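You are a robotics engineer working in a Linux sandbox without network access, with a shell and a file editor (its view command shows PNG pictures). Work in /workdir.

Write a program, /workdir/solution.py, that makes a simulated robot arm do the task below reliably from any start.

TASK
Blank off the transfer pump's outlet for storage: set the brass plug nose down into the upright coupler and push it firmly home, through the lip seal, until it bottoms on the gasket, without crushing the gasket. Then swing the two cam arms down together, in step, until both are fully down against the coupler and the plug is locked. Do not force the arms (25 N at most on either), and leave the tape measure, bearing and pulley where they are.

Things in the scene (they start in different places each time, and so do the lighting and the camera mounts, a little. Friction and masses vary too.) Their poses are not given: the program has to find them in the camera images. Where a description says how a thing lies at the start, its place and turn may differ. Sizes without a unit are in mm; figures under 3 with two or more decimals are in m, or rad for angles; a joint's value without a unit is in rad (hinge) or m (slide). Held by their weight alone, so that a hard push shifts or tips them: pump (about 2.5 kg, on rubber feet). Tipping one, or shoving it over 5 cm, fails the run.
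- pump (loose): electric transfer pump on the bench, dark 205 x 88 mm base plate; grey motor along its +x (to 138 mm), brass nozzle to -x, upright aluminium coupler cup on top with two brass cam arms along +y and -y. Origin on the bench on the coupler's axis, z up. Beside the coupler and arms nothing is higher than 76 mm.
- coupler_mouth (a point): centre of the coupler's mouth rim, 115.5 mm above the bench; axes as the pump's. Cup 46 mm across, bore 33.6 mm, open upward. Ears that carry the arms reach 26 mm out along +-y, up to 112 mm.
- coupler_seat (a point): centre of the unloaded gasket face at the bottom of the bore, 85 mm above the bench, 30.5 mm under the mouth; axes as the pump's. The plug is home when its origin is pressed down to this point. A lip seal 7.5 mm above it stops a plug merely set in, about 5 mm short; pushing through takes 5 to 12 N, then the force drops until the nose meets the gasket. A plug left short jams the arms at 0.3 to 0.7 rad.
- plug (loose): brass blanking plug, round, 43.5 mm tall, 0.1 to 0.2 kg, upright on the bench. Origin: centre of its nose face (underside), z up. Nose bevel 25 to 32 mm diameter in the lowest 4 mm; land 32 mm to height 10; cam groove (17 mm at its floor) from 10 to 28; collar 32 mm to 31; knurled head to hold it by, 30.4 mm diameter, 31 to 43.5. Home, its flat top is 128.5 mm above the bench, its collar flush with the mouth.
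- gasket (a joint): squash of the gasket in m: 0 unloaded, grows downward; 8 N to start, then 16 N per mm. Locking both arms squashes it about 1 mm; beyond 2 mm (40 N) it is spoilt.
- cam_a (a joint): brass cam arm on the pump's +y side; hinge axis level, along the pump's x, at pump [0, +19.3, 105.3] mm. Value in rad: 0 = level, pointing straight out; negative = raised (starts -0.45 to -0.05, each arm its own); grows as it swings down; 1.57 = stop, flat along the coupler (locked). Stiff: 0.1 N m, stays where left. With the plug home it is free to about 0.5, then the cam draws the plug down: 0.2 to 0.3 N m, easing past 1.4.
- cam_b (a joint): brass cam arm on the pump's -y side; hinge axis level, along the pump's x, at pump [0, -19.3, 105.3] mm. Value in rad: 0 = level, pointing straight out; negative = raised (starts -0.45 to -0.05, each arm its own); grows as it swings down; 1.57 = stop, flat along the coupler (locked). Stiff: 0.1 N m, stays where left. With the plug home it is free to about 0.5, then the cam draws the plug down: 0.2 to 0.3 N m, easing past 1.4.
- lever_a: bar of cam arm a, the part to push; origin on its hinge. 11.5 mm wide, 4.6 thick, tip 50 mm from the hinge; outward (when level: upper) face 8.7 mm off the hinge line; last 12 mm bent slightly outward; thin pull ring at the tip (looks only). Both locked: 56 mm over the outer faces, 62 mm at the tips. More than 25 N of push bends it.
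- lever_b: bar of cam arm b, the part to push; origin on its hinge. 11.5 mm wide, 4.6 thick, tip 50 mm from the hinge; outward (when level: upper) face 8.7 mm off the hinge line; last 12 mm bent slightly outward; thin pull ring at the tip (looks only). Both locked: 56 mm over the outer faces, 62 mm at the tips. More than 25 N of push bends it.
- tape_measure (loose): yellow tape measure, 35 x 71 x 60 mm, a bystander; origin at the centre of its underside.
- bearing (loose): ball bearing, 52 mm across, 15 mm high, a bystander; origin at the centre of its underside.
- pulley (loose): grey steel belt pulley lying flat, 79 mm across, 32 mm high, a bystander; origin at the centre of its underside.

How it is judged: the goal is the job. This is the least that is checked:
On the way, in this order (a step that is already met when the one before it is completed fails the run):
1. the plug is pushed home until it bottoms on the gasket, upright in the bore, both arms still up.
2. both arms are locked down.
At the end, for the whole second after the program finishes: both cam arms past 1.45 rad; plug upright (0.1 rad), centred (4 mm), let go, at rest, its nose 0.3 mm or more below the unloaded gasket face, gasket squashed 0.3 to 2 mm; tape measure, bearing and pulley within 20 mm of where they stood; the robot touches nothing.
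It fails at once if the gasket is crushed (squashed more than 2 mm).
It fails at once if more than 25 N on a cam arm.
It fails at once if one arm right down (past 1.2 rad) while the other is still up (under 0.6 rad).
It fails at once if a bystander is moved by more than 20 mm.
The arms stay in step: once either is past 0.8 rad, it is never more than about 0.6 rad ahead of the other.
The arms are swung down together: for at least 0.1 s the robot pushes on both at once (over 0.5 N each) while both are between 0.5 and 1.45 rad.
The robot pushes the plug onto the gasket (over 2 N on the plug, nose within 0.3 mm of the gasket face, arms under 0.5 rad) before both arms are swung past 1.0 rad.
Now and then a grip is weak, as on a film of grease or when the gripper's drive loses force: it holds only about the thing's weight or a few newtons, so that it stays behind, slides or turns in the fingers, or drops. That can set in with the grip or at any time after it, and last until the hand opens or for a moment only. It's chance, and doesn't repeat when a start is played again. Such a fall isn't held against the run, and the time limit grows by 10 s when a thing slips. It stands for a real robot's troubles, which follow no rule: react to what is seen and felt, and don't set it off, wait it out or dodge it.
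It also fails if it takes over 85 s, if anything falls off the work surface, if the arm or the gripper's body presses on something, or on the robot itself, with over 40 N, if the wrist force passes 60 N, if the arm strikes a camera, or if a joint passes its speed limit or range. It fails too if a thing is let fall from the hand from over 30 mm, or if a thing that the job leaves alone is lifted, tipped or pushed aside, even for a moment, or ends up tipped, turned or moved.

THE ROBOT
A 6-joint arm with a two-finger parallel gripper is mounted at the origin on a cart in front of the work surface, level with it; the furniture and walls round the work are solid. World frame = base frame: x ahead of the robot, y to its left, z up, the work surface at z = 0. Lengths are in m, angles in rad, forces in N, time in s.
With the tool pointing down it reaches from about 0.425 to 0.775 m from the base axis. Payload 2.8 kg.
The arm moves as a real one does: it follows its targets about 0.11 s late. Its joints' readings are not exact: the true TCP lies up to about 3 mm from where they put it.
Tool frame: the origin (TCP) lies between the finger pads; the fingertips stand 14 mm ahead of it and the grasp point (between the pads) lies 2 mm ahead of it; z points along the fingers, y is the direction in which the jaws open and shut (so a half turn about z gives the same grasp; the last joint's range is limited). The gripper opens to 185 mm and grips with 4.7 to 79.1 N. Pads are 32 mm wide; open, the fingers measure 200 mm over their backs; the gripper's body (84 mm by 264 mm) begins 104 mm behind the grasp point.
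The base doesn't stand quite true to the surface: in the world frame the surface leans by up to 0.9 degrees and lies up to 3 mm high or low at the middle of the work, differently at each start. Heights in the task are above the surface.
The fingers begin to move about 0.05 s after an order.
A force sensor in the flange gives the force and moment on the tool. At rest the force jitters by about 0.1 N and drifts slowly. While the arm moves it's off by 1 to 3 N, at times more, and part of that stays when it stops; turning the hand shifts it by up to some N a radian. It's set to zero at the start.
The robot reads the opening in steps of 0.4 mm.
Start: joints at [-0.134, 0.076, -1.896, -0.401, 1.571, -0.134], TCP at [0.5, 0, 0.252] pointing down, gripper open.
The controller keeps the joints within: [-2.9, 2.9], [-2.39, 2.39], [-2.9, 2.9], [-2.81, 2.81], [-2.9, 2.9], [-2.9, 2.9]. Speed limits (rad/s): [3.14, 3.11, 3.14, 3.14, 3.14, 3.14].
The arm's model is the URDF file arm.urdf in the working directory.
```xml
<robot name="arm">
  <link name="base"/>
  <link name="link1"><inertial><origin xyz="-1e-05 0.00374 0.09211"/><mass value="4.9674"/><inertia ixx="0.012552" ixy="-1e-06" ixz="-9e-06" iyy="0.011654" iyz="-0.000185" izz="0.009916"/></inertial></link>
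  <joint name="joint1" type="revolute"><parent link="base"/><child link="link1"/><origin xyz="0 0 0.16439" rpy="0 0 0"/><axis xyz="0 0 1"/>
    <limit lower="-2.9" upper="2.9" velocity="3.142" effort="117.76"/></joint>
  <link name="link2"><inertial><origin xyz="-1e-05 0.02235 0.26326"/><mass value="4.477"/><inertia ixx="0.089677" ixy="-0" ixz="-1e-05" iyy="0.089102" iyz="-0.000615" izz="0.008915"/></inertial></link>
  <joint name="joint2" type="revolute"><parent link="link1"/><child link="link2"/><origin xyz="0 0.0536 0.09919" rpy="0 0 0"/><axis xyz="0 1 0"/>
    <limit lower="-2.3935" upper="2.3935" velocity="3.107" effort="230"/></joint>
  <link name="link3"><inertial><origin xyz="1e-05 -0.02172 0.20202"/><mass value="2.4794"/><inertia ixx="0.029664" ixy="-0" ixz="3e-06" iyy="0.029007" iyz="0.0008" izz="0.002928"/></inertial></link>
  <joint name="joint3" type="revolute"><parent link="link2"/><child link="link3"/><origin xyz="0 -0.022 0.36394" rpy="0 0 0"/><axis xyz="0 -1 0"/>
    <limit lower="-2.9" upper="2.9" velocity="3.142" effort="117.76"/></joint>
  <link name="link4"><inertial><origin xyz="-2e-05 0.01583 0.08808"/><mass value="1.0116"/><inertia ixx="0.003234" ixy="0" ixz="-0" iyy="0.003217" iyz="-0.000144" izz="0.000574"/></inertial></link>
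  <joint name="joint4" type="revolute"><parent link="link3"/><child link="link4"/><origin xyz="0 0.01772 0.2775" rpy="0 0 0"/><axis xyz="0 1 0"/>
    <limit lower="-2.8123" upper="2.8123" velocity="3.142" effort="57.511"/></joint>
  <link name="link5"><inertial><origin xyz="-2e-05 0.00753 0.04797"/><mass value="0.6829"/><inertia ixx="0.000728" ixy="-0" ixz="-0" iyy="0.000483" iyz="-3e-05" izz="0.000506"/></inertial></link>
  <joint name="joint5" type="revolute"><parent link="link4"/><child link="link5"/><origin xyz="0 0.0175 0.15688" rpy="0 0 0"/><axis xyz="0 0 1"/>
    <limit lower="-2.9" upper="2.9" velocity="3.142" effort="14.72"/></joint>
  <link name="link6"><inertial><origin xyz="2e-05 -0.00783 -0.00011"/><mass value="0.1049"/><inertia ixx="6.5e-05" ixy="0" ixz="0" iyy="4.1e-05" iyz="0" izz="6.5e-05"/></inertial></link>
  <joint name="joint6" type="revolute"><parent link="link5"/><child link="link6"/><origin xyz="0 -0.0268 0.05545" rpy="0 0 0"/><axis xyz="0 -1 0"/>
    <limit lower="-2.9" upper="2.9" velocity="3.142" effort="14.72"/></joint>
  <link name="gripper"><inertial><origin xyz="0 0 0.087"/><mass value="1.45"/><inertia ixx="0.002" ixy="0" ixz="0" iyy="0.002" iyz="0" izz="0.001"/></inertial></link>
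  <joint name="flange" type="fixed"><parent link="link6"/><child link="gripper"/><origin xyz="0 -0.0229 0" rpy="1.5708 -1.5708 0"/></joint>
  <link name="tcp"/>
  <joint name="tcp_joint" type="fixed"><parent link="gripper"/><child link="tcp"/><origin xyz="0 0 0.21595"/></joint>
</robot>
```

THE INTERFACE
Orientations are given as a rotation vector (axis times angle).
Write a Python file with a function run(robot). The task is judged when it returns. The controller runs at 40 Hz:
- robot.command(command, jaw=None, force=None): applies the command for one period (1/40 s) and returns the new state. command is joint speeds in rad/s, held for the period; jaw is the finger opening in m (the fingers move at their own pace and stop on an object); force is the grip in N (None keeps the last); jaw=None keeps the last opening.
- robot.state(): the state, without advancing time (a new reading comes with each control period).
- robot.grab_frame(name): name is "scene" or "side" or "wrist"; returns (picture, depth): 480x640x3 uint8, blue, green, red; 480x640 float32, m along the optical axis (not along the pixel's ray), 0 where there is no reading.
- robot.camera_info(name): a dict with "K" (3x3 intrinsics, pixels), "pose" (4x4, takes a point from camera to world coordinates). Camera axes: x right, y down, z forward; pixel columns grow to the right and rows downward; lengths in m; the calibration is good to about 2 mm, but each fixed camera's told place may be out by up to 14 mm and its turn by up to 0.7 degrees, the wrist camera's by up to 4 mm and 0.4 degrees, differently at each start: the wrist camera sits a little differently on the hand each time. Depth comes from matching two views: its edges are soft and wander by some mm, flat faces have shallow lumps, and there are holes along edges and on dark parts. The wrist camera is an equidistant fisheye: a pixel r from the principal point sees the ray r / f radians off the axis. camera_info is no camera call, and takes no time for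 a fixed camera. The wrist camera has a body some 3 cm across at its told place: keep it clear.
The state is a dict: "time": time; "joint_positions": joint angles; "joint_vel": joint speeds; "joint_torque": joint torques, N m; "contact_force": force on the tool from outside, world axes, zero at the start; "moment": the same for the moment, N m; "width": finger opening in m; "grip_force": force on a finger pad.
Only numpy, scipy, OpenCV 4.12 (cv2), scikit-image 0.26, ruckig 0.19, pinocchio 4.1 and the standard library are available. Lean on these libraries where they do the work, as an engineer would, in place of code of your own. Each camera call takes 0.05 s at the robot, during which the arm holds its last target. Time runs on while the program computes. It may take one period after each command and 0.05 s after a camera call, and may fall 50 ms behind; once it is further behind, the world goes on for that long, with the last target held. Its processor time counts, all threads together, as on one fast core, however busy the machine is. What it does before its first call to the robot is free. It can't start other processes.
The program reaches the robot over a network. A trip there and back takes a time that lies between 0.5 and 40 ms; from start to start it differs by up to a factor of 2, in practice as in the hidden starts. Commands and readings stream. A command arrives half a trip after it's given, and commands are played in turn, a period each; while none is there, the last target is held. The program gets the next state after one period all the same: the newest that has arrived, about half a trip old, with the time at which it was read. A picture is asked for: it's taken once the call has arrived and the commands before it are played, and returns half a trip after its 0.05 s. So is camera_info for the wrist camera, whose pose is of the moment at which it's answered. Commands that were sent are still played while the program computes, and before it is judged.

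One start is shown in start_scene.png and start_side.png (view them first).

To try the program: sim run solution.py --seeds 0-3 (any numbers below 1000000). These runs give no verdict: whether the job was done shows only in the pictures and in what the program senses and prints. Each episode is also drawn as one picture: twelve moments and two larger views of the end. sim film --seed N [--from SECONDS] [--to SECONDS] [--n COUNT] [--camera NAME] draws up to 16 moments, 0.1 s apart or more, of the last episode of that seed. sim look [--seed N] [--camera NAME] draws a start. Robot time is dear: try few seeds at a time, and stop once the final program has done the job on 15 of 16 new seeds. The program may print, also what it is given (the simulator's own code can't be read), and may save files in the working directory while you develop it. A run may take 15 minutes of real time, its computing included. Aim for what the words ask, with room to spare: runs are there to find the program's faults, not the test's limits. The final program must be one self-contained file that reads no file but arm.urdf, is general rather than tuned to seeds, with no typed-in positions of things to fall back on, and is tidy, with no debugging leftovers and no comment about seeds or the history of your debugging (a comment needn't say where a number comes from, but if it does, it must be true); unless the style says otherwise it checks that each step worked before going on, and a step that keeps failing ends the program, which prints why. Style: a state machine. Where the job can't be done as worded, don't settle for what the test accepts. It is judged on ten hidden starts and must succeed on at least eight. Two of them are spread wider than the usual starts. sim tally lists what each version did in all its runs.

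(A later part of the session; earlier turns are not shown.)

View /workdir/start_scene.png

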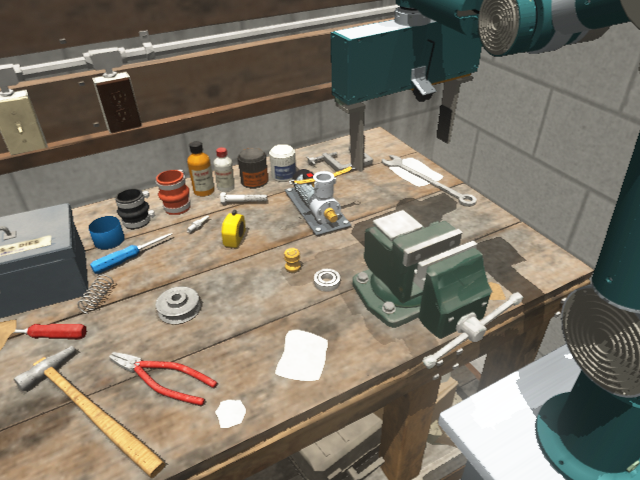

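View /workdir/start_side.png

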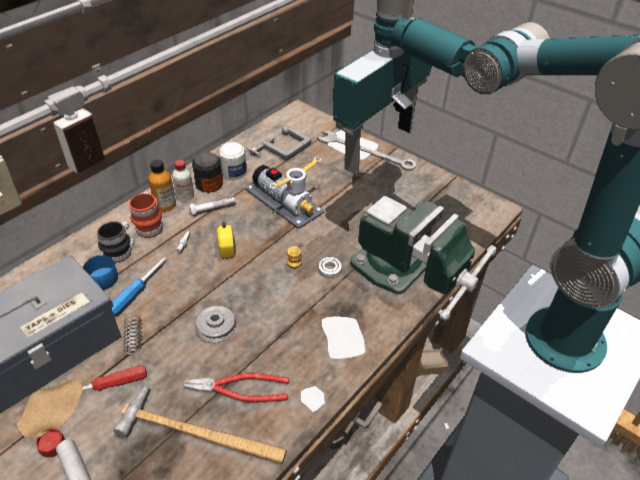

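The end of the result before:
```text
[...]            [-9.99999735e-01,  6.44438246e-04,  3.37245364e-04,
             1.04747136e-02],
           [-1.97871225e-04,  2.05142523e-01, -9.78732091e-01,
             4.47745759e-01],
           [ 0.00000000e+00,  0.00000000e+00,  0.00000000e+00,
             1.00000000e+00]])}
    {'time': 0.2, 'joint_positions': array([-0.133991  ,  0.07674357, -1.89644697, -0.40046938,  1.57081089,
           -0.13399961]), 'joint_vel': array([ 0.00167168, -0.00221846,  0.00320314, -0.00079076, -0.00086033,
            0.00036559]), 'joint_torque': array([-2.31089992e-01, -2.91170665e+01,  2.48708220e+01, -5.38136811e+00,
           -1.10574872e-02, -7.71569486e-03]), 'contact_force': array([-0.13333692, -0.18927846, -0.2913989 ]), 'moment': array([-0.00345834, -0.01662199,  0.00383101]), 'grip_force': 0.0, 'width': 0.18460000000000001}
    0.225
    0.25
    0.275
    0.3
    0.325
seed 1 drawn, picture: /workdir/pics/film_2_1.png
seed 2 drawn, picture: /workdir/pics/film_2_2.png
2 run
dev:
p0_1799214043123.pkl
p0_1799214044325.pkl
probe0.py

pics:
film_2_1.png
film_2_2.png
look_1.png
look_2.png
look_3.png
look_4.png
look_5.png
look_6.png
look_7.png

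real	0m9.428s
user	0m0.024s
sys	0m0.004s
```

```bash
cd /workdir; cat > dev/v0.py <<'E'
import numpy as np,pickle,cv2,glob,pinocchio as pin
np.set_printoptions(precision=4,suppress=True)
m=pin.buildModelFromUrdf('arm.urdf');D=m.createData()
def cloud(depth,K,T,fish,mode=0):
    v,u=np.mgrid[:480,:640]; x=(u-K[0,2])/K[0,0]; y=(v-K[1,2])/K[1,1]
    if fish:
        r=np.hypot(x,y)+1e-9; s=np.tan(r)/r; x=x*s;y=y*s
    P=np.dstack([x*depth,y*depth,depth]); return P@T[:3,:3].T+T[:3,3]
rows=[]
for f in sorted(glob.glob('dev/p0*pkl')):
    d=pickle.load(open(f,'rb'))
    pin.framesForwardKinematics(m,D,d['s']['joint_positions']);T=D.oMf[m.getFrameId('tcp')].homogeneous
    print(T); print(np.linalg.inv(T)@d['wrist'][1]['pose'])
    r=[]
    for n in ('scene','side','wrist'):
        (im,dep),ci=d[n]; P=cloud(dep,ci['K'],ci['pose'],n=='wrist')
        z=cv2.applyColorMap(np.clip((P[...,2]+.02)/.16*255,0,255).astype('u1'),cv2.COLORMAP_TURBO); z[dep==0]=0; r.append(z)
        print(n,dep[dep>0].min())
    rows.append(np.hstack(r))
cv2.imwrite('m.png',np.vstack(rows))
E
python dev/v0.py
```

View /workdir/m.png

```text
[[ 1.      0.     -0.0019  0.4995]
 [ 0.     -1.      0.0003  0.0001]
 [-0.0019 -0.0003 -1.      0.2517]
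 [ 0.      0.      0.      1.    ]]
[[-0.0007 -0.9791 -0.2033  0.0654]
 [ 1.     -0.0007 -0.0001 -0.0104]
 [-0.0001 -0.2033  0.9791 -0.1961]
 [ 0.      0.      0.      1.    ]]
scene 0.47736338
side 0.7189632
wrist 0.05000004
[[ 1.      0.     -0.0019  0.4995]
 [ 0.     -1.      0.0003  0.0001]
 [-0.0019 -0.0003 -1.      0.2517]
 [ 0.      0.      0.      1.    ]]
[[-0.0007 -0.9791 -0.2033  0.0654]
 [ 1.     -0.0007 -0.0001 -0.0104]
 [-0.0001 -0.2033  0.9791 -0.1962]
 [ 0.      0.      0.      1.    ]]
scene 0.3444
side 0.7077868
wrist 0.050000142
```

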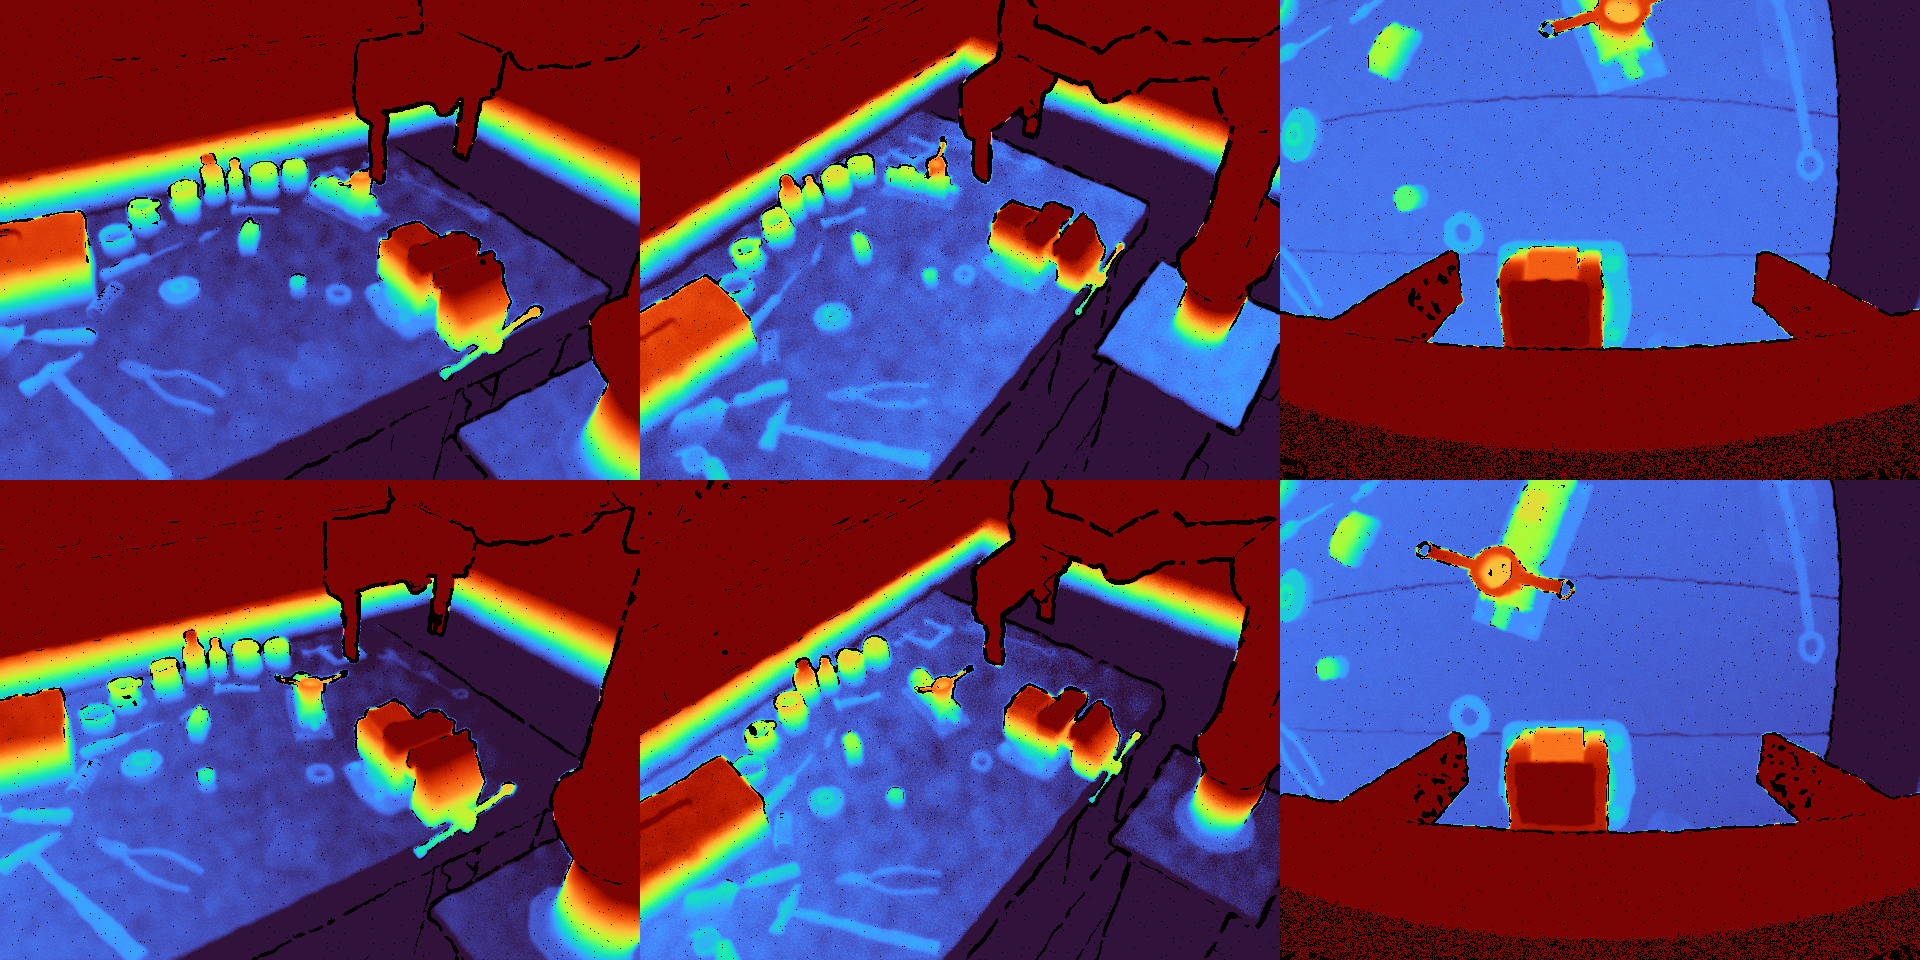

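```bash
cd /workdir; cat > dev/probe1.py <<'E'
import numpy as np, pickle, time, pinocchio as pin, cv2
from scipy import ndimage as ndi
m=pin.buildModelFromUrdf('/workdir/arm.urdf');D=m.createData();F=m.getFrameId('tcp')
def fk(q):
    pin.framesForwardKinematics(m,D,q);return D.oMf[F].copy()
def ik(T,q):
    for i in range(20):
        e=pin.log6(fk(q).actInv(T)).vector
        if np.abs(e).max()<1e-7:break
        q=q+np.linalg.solve(pin.computeFrameJacobian(m,D,q,F),e)
    return q
def pose(p,yaw):
    return pin.SE3(pin.rpy.rpyToMatrix(np.pi,0,yaw),np.array(p,float))
def cloud(depth,K,T):
    v,u=np.mgrid[:480,:640]; x=(u-K[0,2])/K[0,0]; y=(v-K[1,2])/K[1,1]
    r=np.hypot(x,y)+1e-9; s=np.tan(r)/r; x=x*s;y=y*s
    P=np.dstack([x*depth,y*depth,depth]); return P@T[:3,:3].T+T[:3,3]
def run(robot):
    S={'q':robot.state()['joint_positions'].copy()}; out=[];log=[]
    def move(T,dur,jaw=None):
        q0=S['q'];q1=ik(T,q0);n=int(dur*40)
        for i in range(1,n+13):
            s=min(i/n,1);s=s**3*(10-15*s+6*s*s);q=q0+(q1-q0)*s
            st=robot.command((q-S['q'])*40,jaw=jaw);S['q']=q;log.append((q,st))
    def look(n='wrist'):
        im,dep=robot.grab_frame(n);ci=robot.camera_info(n);out.append((n,im,dep,ci,robot.state()));return im,dep,ci
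    move(pose([.63,.1,.33],0),1.3)
    im,dep,ci=look();look('scene');look('side')
    P=cloud(dep,ci['K'],ci['pose'])
    hsv=cv2.cvtColor(im,cv2.COLOR_BGR2HSV)
    br=(hsv[...,0]>14)&(hsv[...,0]<27)&(hsv[...,1]>140)&(dep>0)
    a=br&(P[...,2]>.1)&(P[...,2]<.15)&(P[...,0]<.82)&(P[...,1]<.12)
    c=(np.percentile(P[a],3,axis=0)+np.percentile(P[a],97,axis=0))/2
    w,V=np.linalg.eigh(np.cov(P[a][:,:2].T));d=V[:,1]*np.sign(V[1,1]);yaw=np.arctan2(d[1],d[0])-np.pi/2
    print(c,yaw)
    move(pose([c[0],c[1],.19],yaw),1.5);look()
    move(pose([c[0],c[1],.175],yaw+np.pi/2),1.5,.06);look()
    move(pose([c[0],c[1],.175],yaw-np.pi/2),2.5,.1);look()
    b=br&(P[...,2]>.03)&(P[...,2]<.05)&(P[...,0]<.66)&(P[...,1]>.05)&(P[...,1]<.4)&(P[...,0]>.38)
    c=np.median(P[b],axis=0);print(c)
    move(pose([c[0],c[1],.12],0),1.8,.07);look()
    pickle.dump((out,log),open(f'/workdir/dev/p1_{int(time.time()*1000)}.pkl','wb'))
E
sim run dev/probe1.py --seeds 1-3
cat > dev/v1.py <<'E'
import sys;sys.path.insert(0,'dev')
from probe1 import *
import glob
rows=[]
for k,f in enumerate(sorted(glob.glob('dev/p1*pkl'))):
    out,log=pickle.load(open(f,'rb'))
    a=[];b=[]
    for n,im,dep,ci,st in out:
        if n!='wrist':continue
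        P=cloud(dep,ci['K'],ci['pose'])
        z=cv2.applyColorMap(np.clip((P[...,2]+.02)/.18*255,0,255).astype('u1'),cv2.COLORMAP_TURBO); z[dep==0]=0
        a.append(im[:360]);b.append(z[:360])
    if k==0: cv2.imwrite('m.png',np.vstack([np.hstack(a[:3]),np.hstack(b[:3]),np.hstack([a[3],a[4],b[4]])]))
    rows.append(np.hstack([a[0],a[2],a[4]]))
cv2.imwrite('m2.png',np.vstack(rows))
E
python dev/v1.py
```

View /workdir/m.png

View /workdir/m2.png

```text
seed 1: ran (11.91 s)
  peaks (forces smoothed over 0.04 s; joint_speed as a share of its limit): {'wrist_N': 1.15, 'joint_speed': 0.61}
  printed:
    [ 0.71136997 -0.0088599   0.1179113 ] 0.35657707659431814
    [0.53174253 0.24034885 0.04526594]
seed 2: ran (11.92 s)
  peaks (forces smoothed over 0.04 s; joint_speed as a share of its limit): {'wrist_N': 1.06, 'joint_speed': 0.74}
  printed:
    [0.61727475 0.0647749  0.11572641] -0.3393948873844692
    [0.58350212 0.1293611  0.04330874]
seed 3: ran (11.89 s)
  peaks (forces smoothed over 0.04 s; joint_speed as a share of its limit): {'wrist_N': 8.19, 'joint_speed': 0.74}
  printed:
    [0.63510951 0.06201649 0.12023713] 0.05897224451513261
    [0.59001137 0.07098847 0.04580151]
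seed 1 drawn, picture: /workdir/pics/film_5_1.png
seed 2 drawn, picture: /workdir/pics/film_5_2.png
seed 3 drawn, picture: /workdir/pics/film_5_3.png
3 run
```

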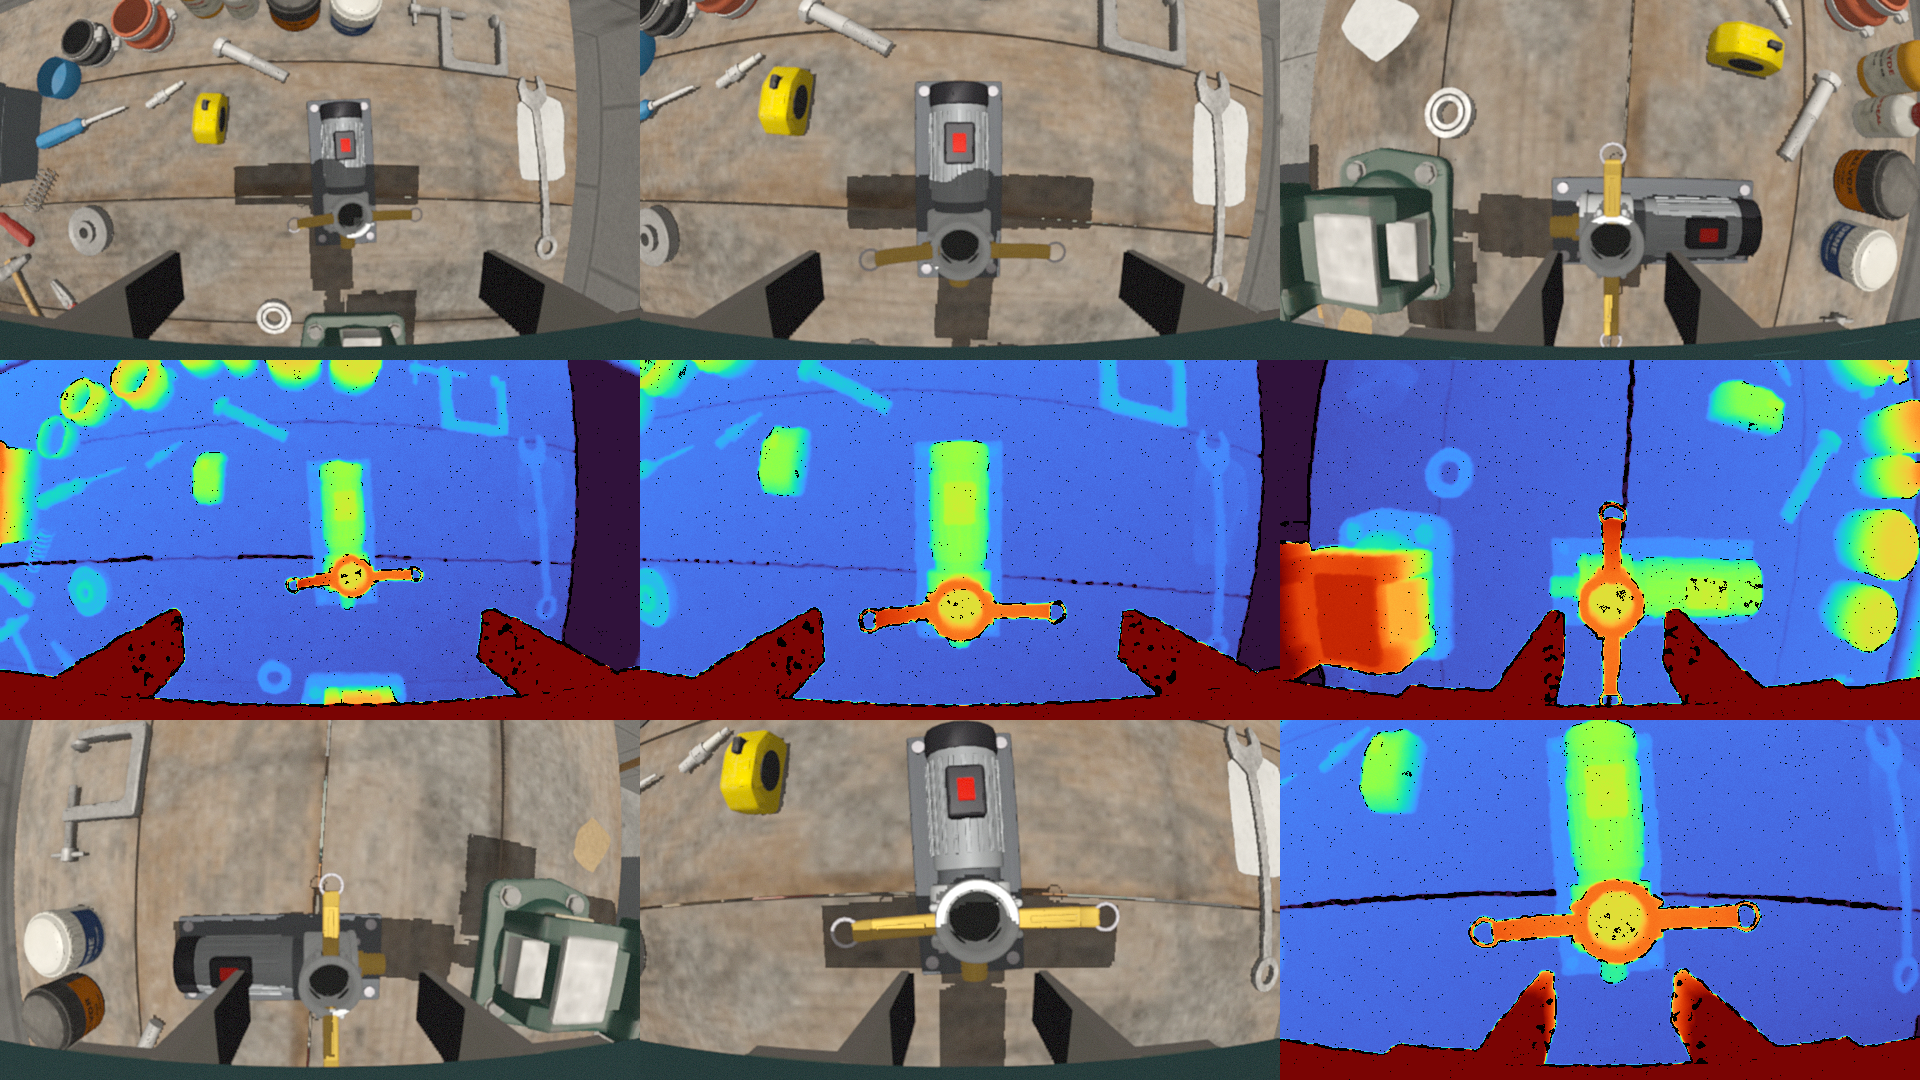

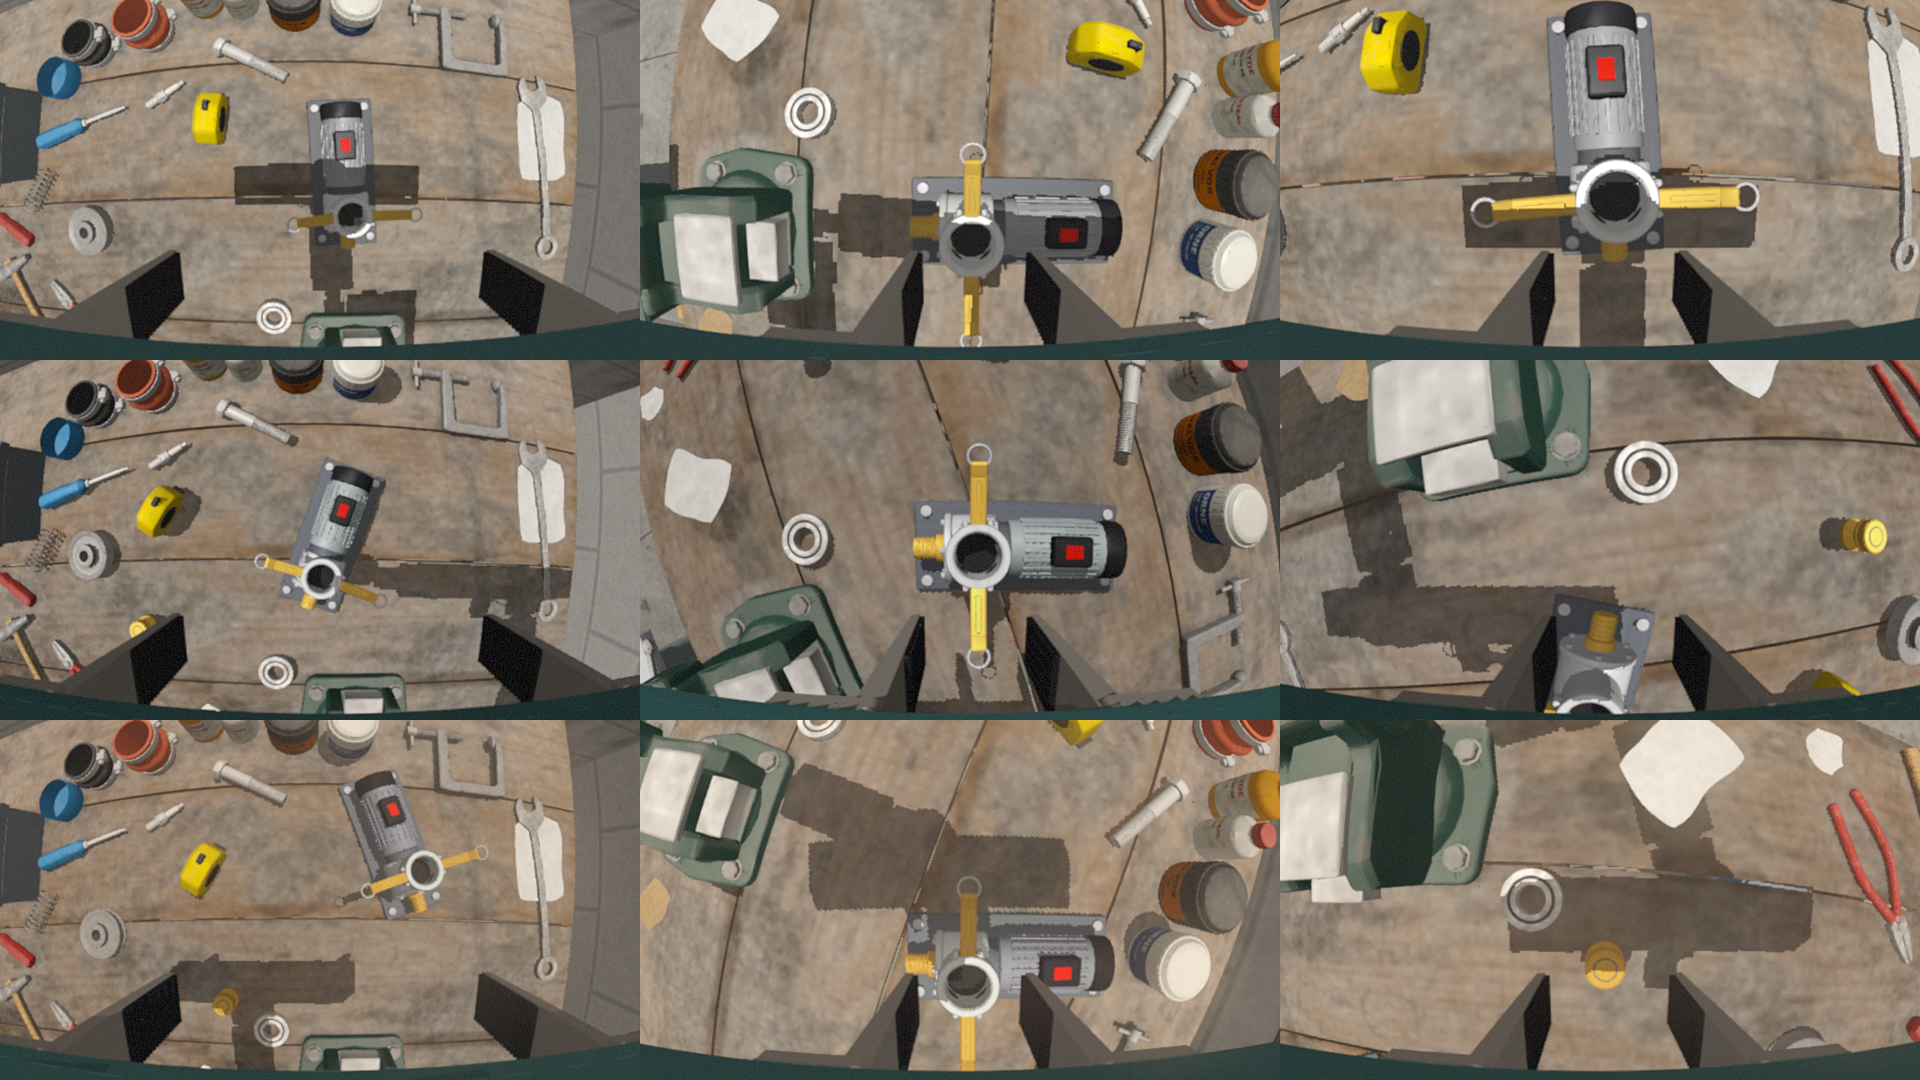

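```bash
cd /workdir; cat > dev/v2.py <<'E'
import sys;sys.path.insert(0,'dev')
from probe1 import *
import glob
np.set_printoptions(precision=4,suppress=True,linewidth=150)
fs=sorted(glob.glob('dev/p1*pkl'))
def crop(o,c,lo,hi,w=60):
    n,im,dep,ci,st=o;P=cloud(dep,ci['K'],ci['pose'])
    z=cv2.applyColorMap(np.clip((P[...,2]-lo)/(hi-lo)*255,0,255).astype('u1'),cv2.COLORMAP_TURBO); z[dep==0]=0
    s=np.s_[c[1]-w:c[1]+w,c[0]-w:c[0]+w]
    return np.vstack([cv2.resize(a[s],(480,480),interpolation=cv2.INTER_NEAREST) for a in (im,z)])
O=[pickle.load(open(f,'rb')) for f in fs]
cv2.imwrite('m.png',np.hstack([crop(O[0][0][6],(335,200),.095,.125),crop(O[1][0][4],(337,195),.095,.125),crop(O[2][0][4],(328,265),.095,.125),crop(O[2][0][6],(325,245),.025,.055,40)]))
for out,log in O:
    for n,im,dep,ci,st in out:
        if n!='wrist':continue
        P=cloud(dep,ci['K'],ci['pose'])[dep>0][::7];P=P[np.abs(P[:,2])<.02]
        k=np.abs(P[:,2]-np.median(P[:,2]))<.008
        for t in (.004,.002,.0015):
            A=np.c_[P[:,:2]-[.6,.1],np.ones(len(P))];c=np.linalg.lstsq(A[k],P[k,2],rcond=None)[0];r=P[:,2]-A@c;k=np.abs(r)<t
        print(c,r[k].std().round(5),k.mean().round(2),'hi',np.percentile(cloud(dep,ci['K'],ci['pose'])[:240,:,2],99.9).round(3))
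    q,st=log[63];print('err',q-st['joint_positions'],fk(q).translation-fk(st['joint_positions']).translation,st['contact_force'])
    q,st=log[135];print('err',q-st['joint_positions'],fk(q).translation-fk(st['joint_positions']).translation,st['contact_force'])
    print([round(s['width'],4) for q,s in log[134:180:2]])
E
python dev/v2.py
```

View /workdir/m.png

```text
[0.0188 0.0084 0.0019] 0.00075 0.74 hi 0.527
[0.0186 0.0079 0.0016] 0.0007 0.81 hi 0.387
[0.0171 0.0035 0.0015] 0.00071 0.77 hi 0.372
[0.0238 0.0073 0.0013] 0.0007 0.8 hi 0.372
[0.0203 0.0081 0.0016] 0.00067 0.84 hi 0.317
err [ 0.0008  0.0014  0.0003  0.0008 -0.      0.0002] [-0.0001  0.0005 -0.0009] [-0.2409 -0.5866 -0.3447]
err [-0.0003  0.0006 -0.0014  0.0004 -0.     -0.0001] [-0.0007 -0.0002 -0.0011] [-0.1567 -0.1846 -0.3237]
[0.1846, 0.1846, 0.1839, 0.1782, 0.17, 0.1612, 0.1519, 0.1427, 0.1331, 0.1239, 0.1143, 0.1051, 0.0955, 0.0863, 0.0767, 0.0674, 0.0625, 0.0611, 0.0604, 0.06, 0.06, 0.06, 0.06]
[ 0.008   0.0085 -0.0015] 0.00075 0.72 hi 0.527
[ 0.0083  0.0082 -0.0014] 0.00071 0.8 hi 0.387
[ 0.0104  0.0103 -0.0012] 0.0007 0.78 hi 0.372
[ 0.0096  0.0142 -0.0012] 0.0007 0.82 hi 0.372
[ 0.008   0.0151 -0.0014] 0.00067 0.83 hi 0.317
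err [ 0.0008  0.0018 -0.0001  0.0008 -0.      0.0002] [-0.0002  0.0005 -0.0013] [ 0.1795 -0.4304  0.0025]
err [-0.0003  0.0006 -0.0015  0.0004 -0.     -0.    ] [-0.0007 -0.0002 -0.0011] [ 0.0174 -0.5097  0.5886]
[0.1846, 0.1846, 0.1839, 0.1782, 0.17, 0.1612, 0.1519, 0.1427, 0.1331, 0.1239, 0.1143, 0.1051, 0.0955, 0.0863, 0.0767, 0.0674, 0.0625, 0.0611, 0.0604, 0.06, 0.06, 0.06, 0.06]
[-0.0086  0.0017  0.0011] 0.00075 0.72 hi 0.527
[-0.0094  0.0002  0.0007] 0.0007 0.77 hi 0.387
[-0.0071 -0.0027  0.0001] 0.0007 0.78 hi 0.372
[-0.0041 -0.0028 -0.    ] 0.0007 0.83 hi 0.372
[-0.0079  0.0005  0.0009] 0.00068 0.83 hi 0.317
err [ 0.0008  0.0014 -0.0001  0.0008 -0.      0.0002] [-0.0002  0.0005 -0.0011] [-0.1181 -0.1736  0.0172]
err [-0.0006  0.0007 -0.0016  0.0003 -0.     -0.0001] [-0.0007 -0.0004 -0.0013] [ 1.0201  1.5204 -0.1713]
[0.1846, 0.1846, 0.1839, 0.1782, 0.17, 0.1612, 0.1519, 0.1427, 0.1331, 0.1239, 0.1143, 0.1051, 0.0955, 0.0863, 0.0767, 0.0674, 0.0625, 0.0611, 0.0604, 0.06, 0.06, 0.06, 0.06]
```

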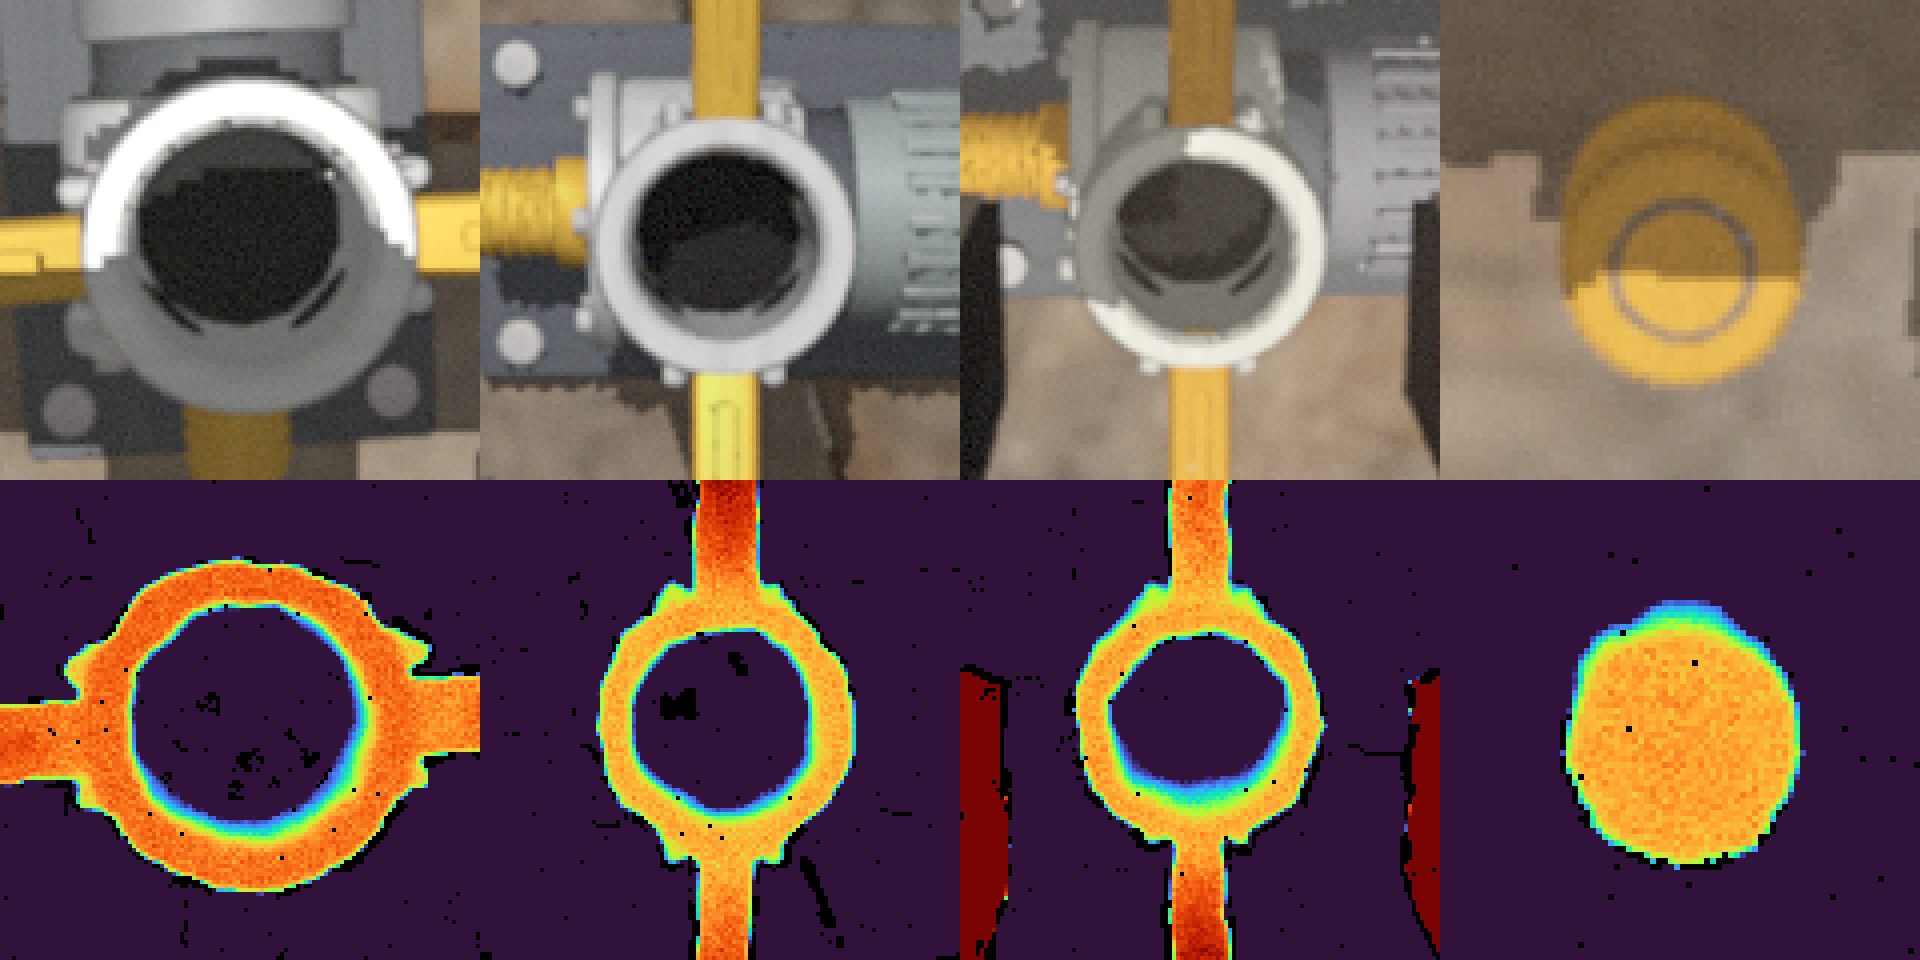

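```bash
cd /workdir; cat > dev/v3.py <<'E'
import sys;sys.path.insert(0,'dev')
from probe1 import *
import glob
np.set_printoptions(precision=2,suppress=True,linewidth=150)
fs=sorted(glob.glob('dev/p1*pkl'))
rows=[]
for f in fs:
    out,log=pickle.load(open(f,'rb'))
    for j,(n,im,dep,ci,st) in enumerate(out):
        if n!='wrist':continue
        X=np.linalg.inv(fk(st['joint_positions']).homogeneous)@ci['pose']
        P=cloud(dep,ci['K'],X)*1000;k=(dep>0)&(P[...,2]<30)&(P[...,2]>-95)&(np.abs(P[...,0])<30)
        Q=P[k];C=im[k];w=st['width']*500
        r=[]
        for s in(1,-1):
            a=Q[(Q[:,1]*s>w-8)&(Q[:,1]*s<w+20)]
            b=a[(a[:,2]>-25)&(a[:,2]<5)&(np.abs(a[:,0])<9)]
            c=a[(a[:,2]>-60)&(a[:,2]<0)]
            e=a[(np.abs(a[:,0])<10)]
            if len(b):r+=[np.median(b[:,1])-s*w,np.percentile(c[:,0],90),np.percentile(e[:,2],97)]
        print(j,round(w,1),np.array(r),X[:3,3]*1000)
        if j==0:
            cv=np.full((620,1900,3),255,'u1')
            for p,c in zip(Q,C):
                c=tuple(int(x) for x in c)
                if p[1]>0:
                    cv2.circle(cv,(int(200+p[0]*5),int(500+p[2]*5)),1,c,-1);cv2.circle(cv,(int(500+(p[1]-w)*5),int(500+p[2]*5)),1,c,-1)
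                else:
                    cv2.circle(cv,(int(900+p[0]*5),int(500+p[2]*5)),1,c,-1);cv2.circle(cv,(int(1200+(-p[1]-w)*5),int(500+p[2]*5)),1,c,-1)
            for x in (120,280,500,820,980,1200):cv2.line(cv,(x,0),(x,620),(0,0,255))
            cv2.line(cv,(0,570),(1400,570),(0,0,255))
            cv[:500,1400:]=cv2.resize(im[240:365,90:215],(500,500),interpolation=0)
            rows.append(cv)
cv2.imwrite('m.png',np.vstack(rows))
E
python dev/v3.py
```

View /workdir/m.png

```text
0 92.3 [-1.11 14.71  3.98 -0.75 14.81  2.39] [  65.42  -10.43 -196.13]
3 92.3 [-1.09 14.7   4.25 -0.7  14.84  4.25] [  65.42  -10.44 -196.15]
4 30.0 [-1.02 15.21  0.36 -0.41 15.4   7.11] [  65.42  -10.44 -196.16]
5 50.1 [-1.07 15.15  3.89 -0.17 15.42  4.98] [  65.42  -10.44 -196.15]
6 35.0 [-0.73 15.13  3.87 -0.45 15.5   2.25] [  65.42  -10.44 -196.15]
0 92.3 [ 0.18 11.08  6.08 -0.04 12.27  6.86] [  65.41  -10.42 -196.19]
3 92.3 [-0.07 11.23  6.56 -0.12 12.02  5.57] [  65.42  -10.45 -196.17]
4 30.0 [-0.13 12.01  4.57  0.16 12.31  2.43] [  65.42  -10.44 -196.16]
5 50.1 [ 0.01 12.03  7.62 -0.07 12.42  6.61] [  65.42  -10.44 -196.16]
6 35.0 [ 0.11 12.01  5.23 -0.07 12.53  8.6 ] [  65.42  -10.44 -196.15]
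0 92.3 [-3.5  12.8   5.33 -3.27 12.94  2.5 ] [  65.42  -10.43 -196.16]
3 92.3 [-3.51 12.98  5.73 -3.31 13.17  5.03] [  65.43  -10.45 -196.16]
4 30.0 [-3.57 13.66  4.16 -3.51 13.65  5.98] [  65.42  -10.44 -196.15]
5 50.1 [-3.73 13.26  4.72 -3.27 13.45  4.01] [  65.42  -10.44 -196.15]
6 35.0 [-3.48 13.8   3.9  -3.09 13.54  6.44] [  65.42  -10.44 -196.15]
```

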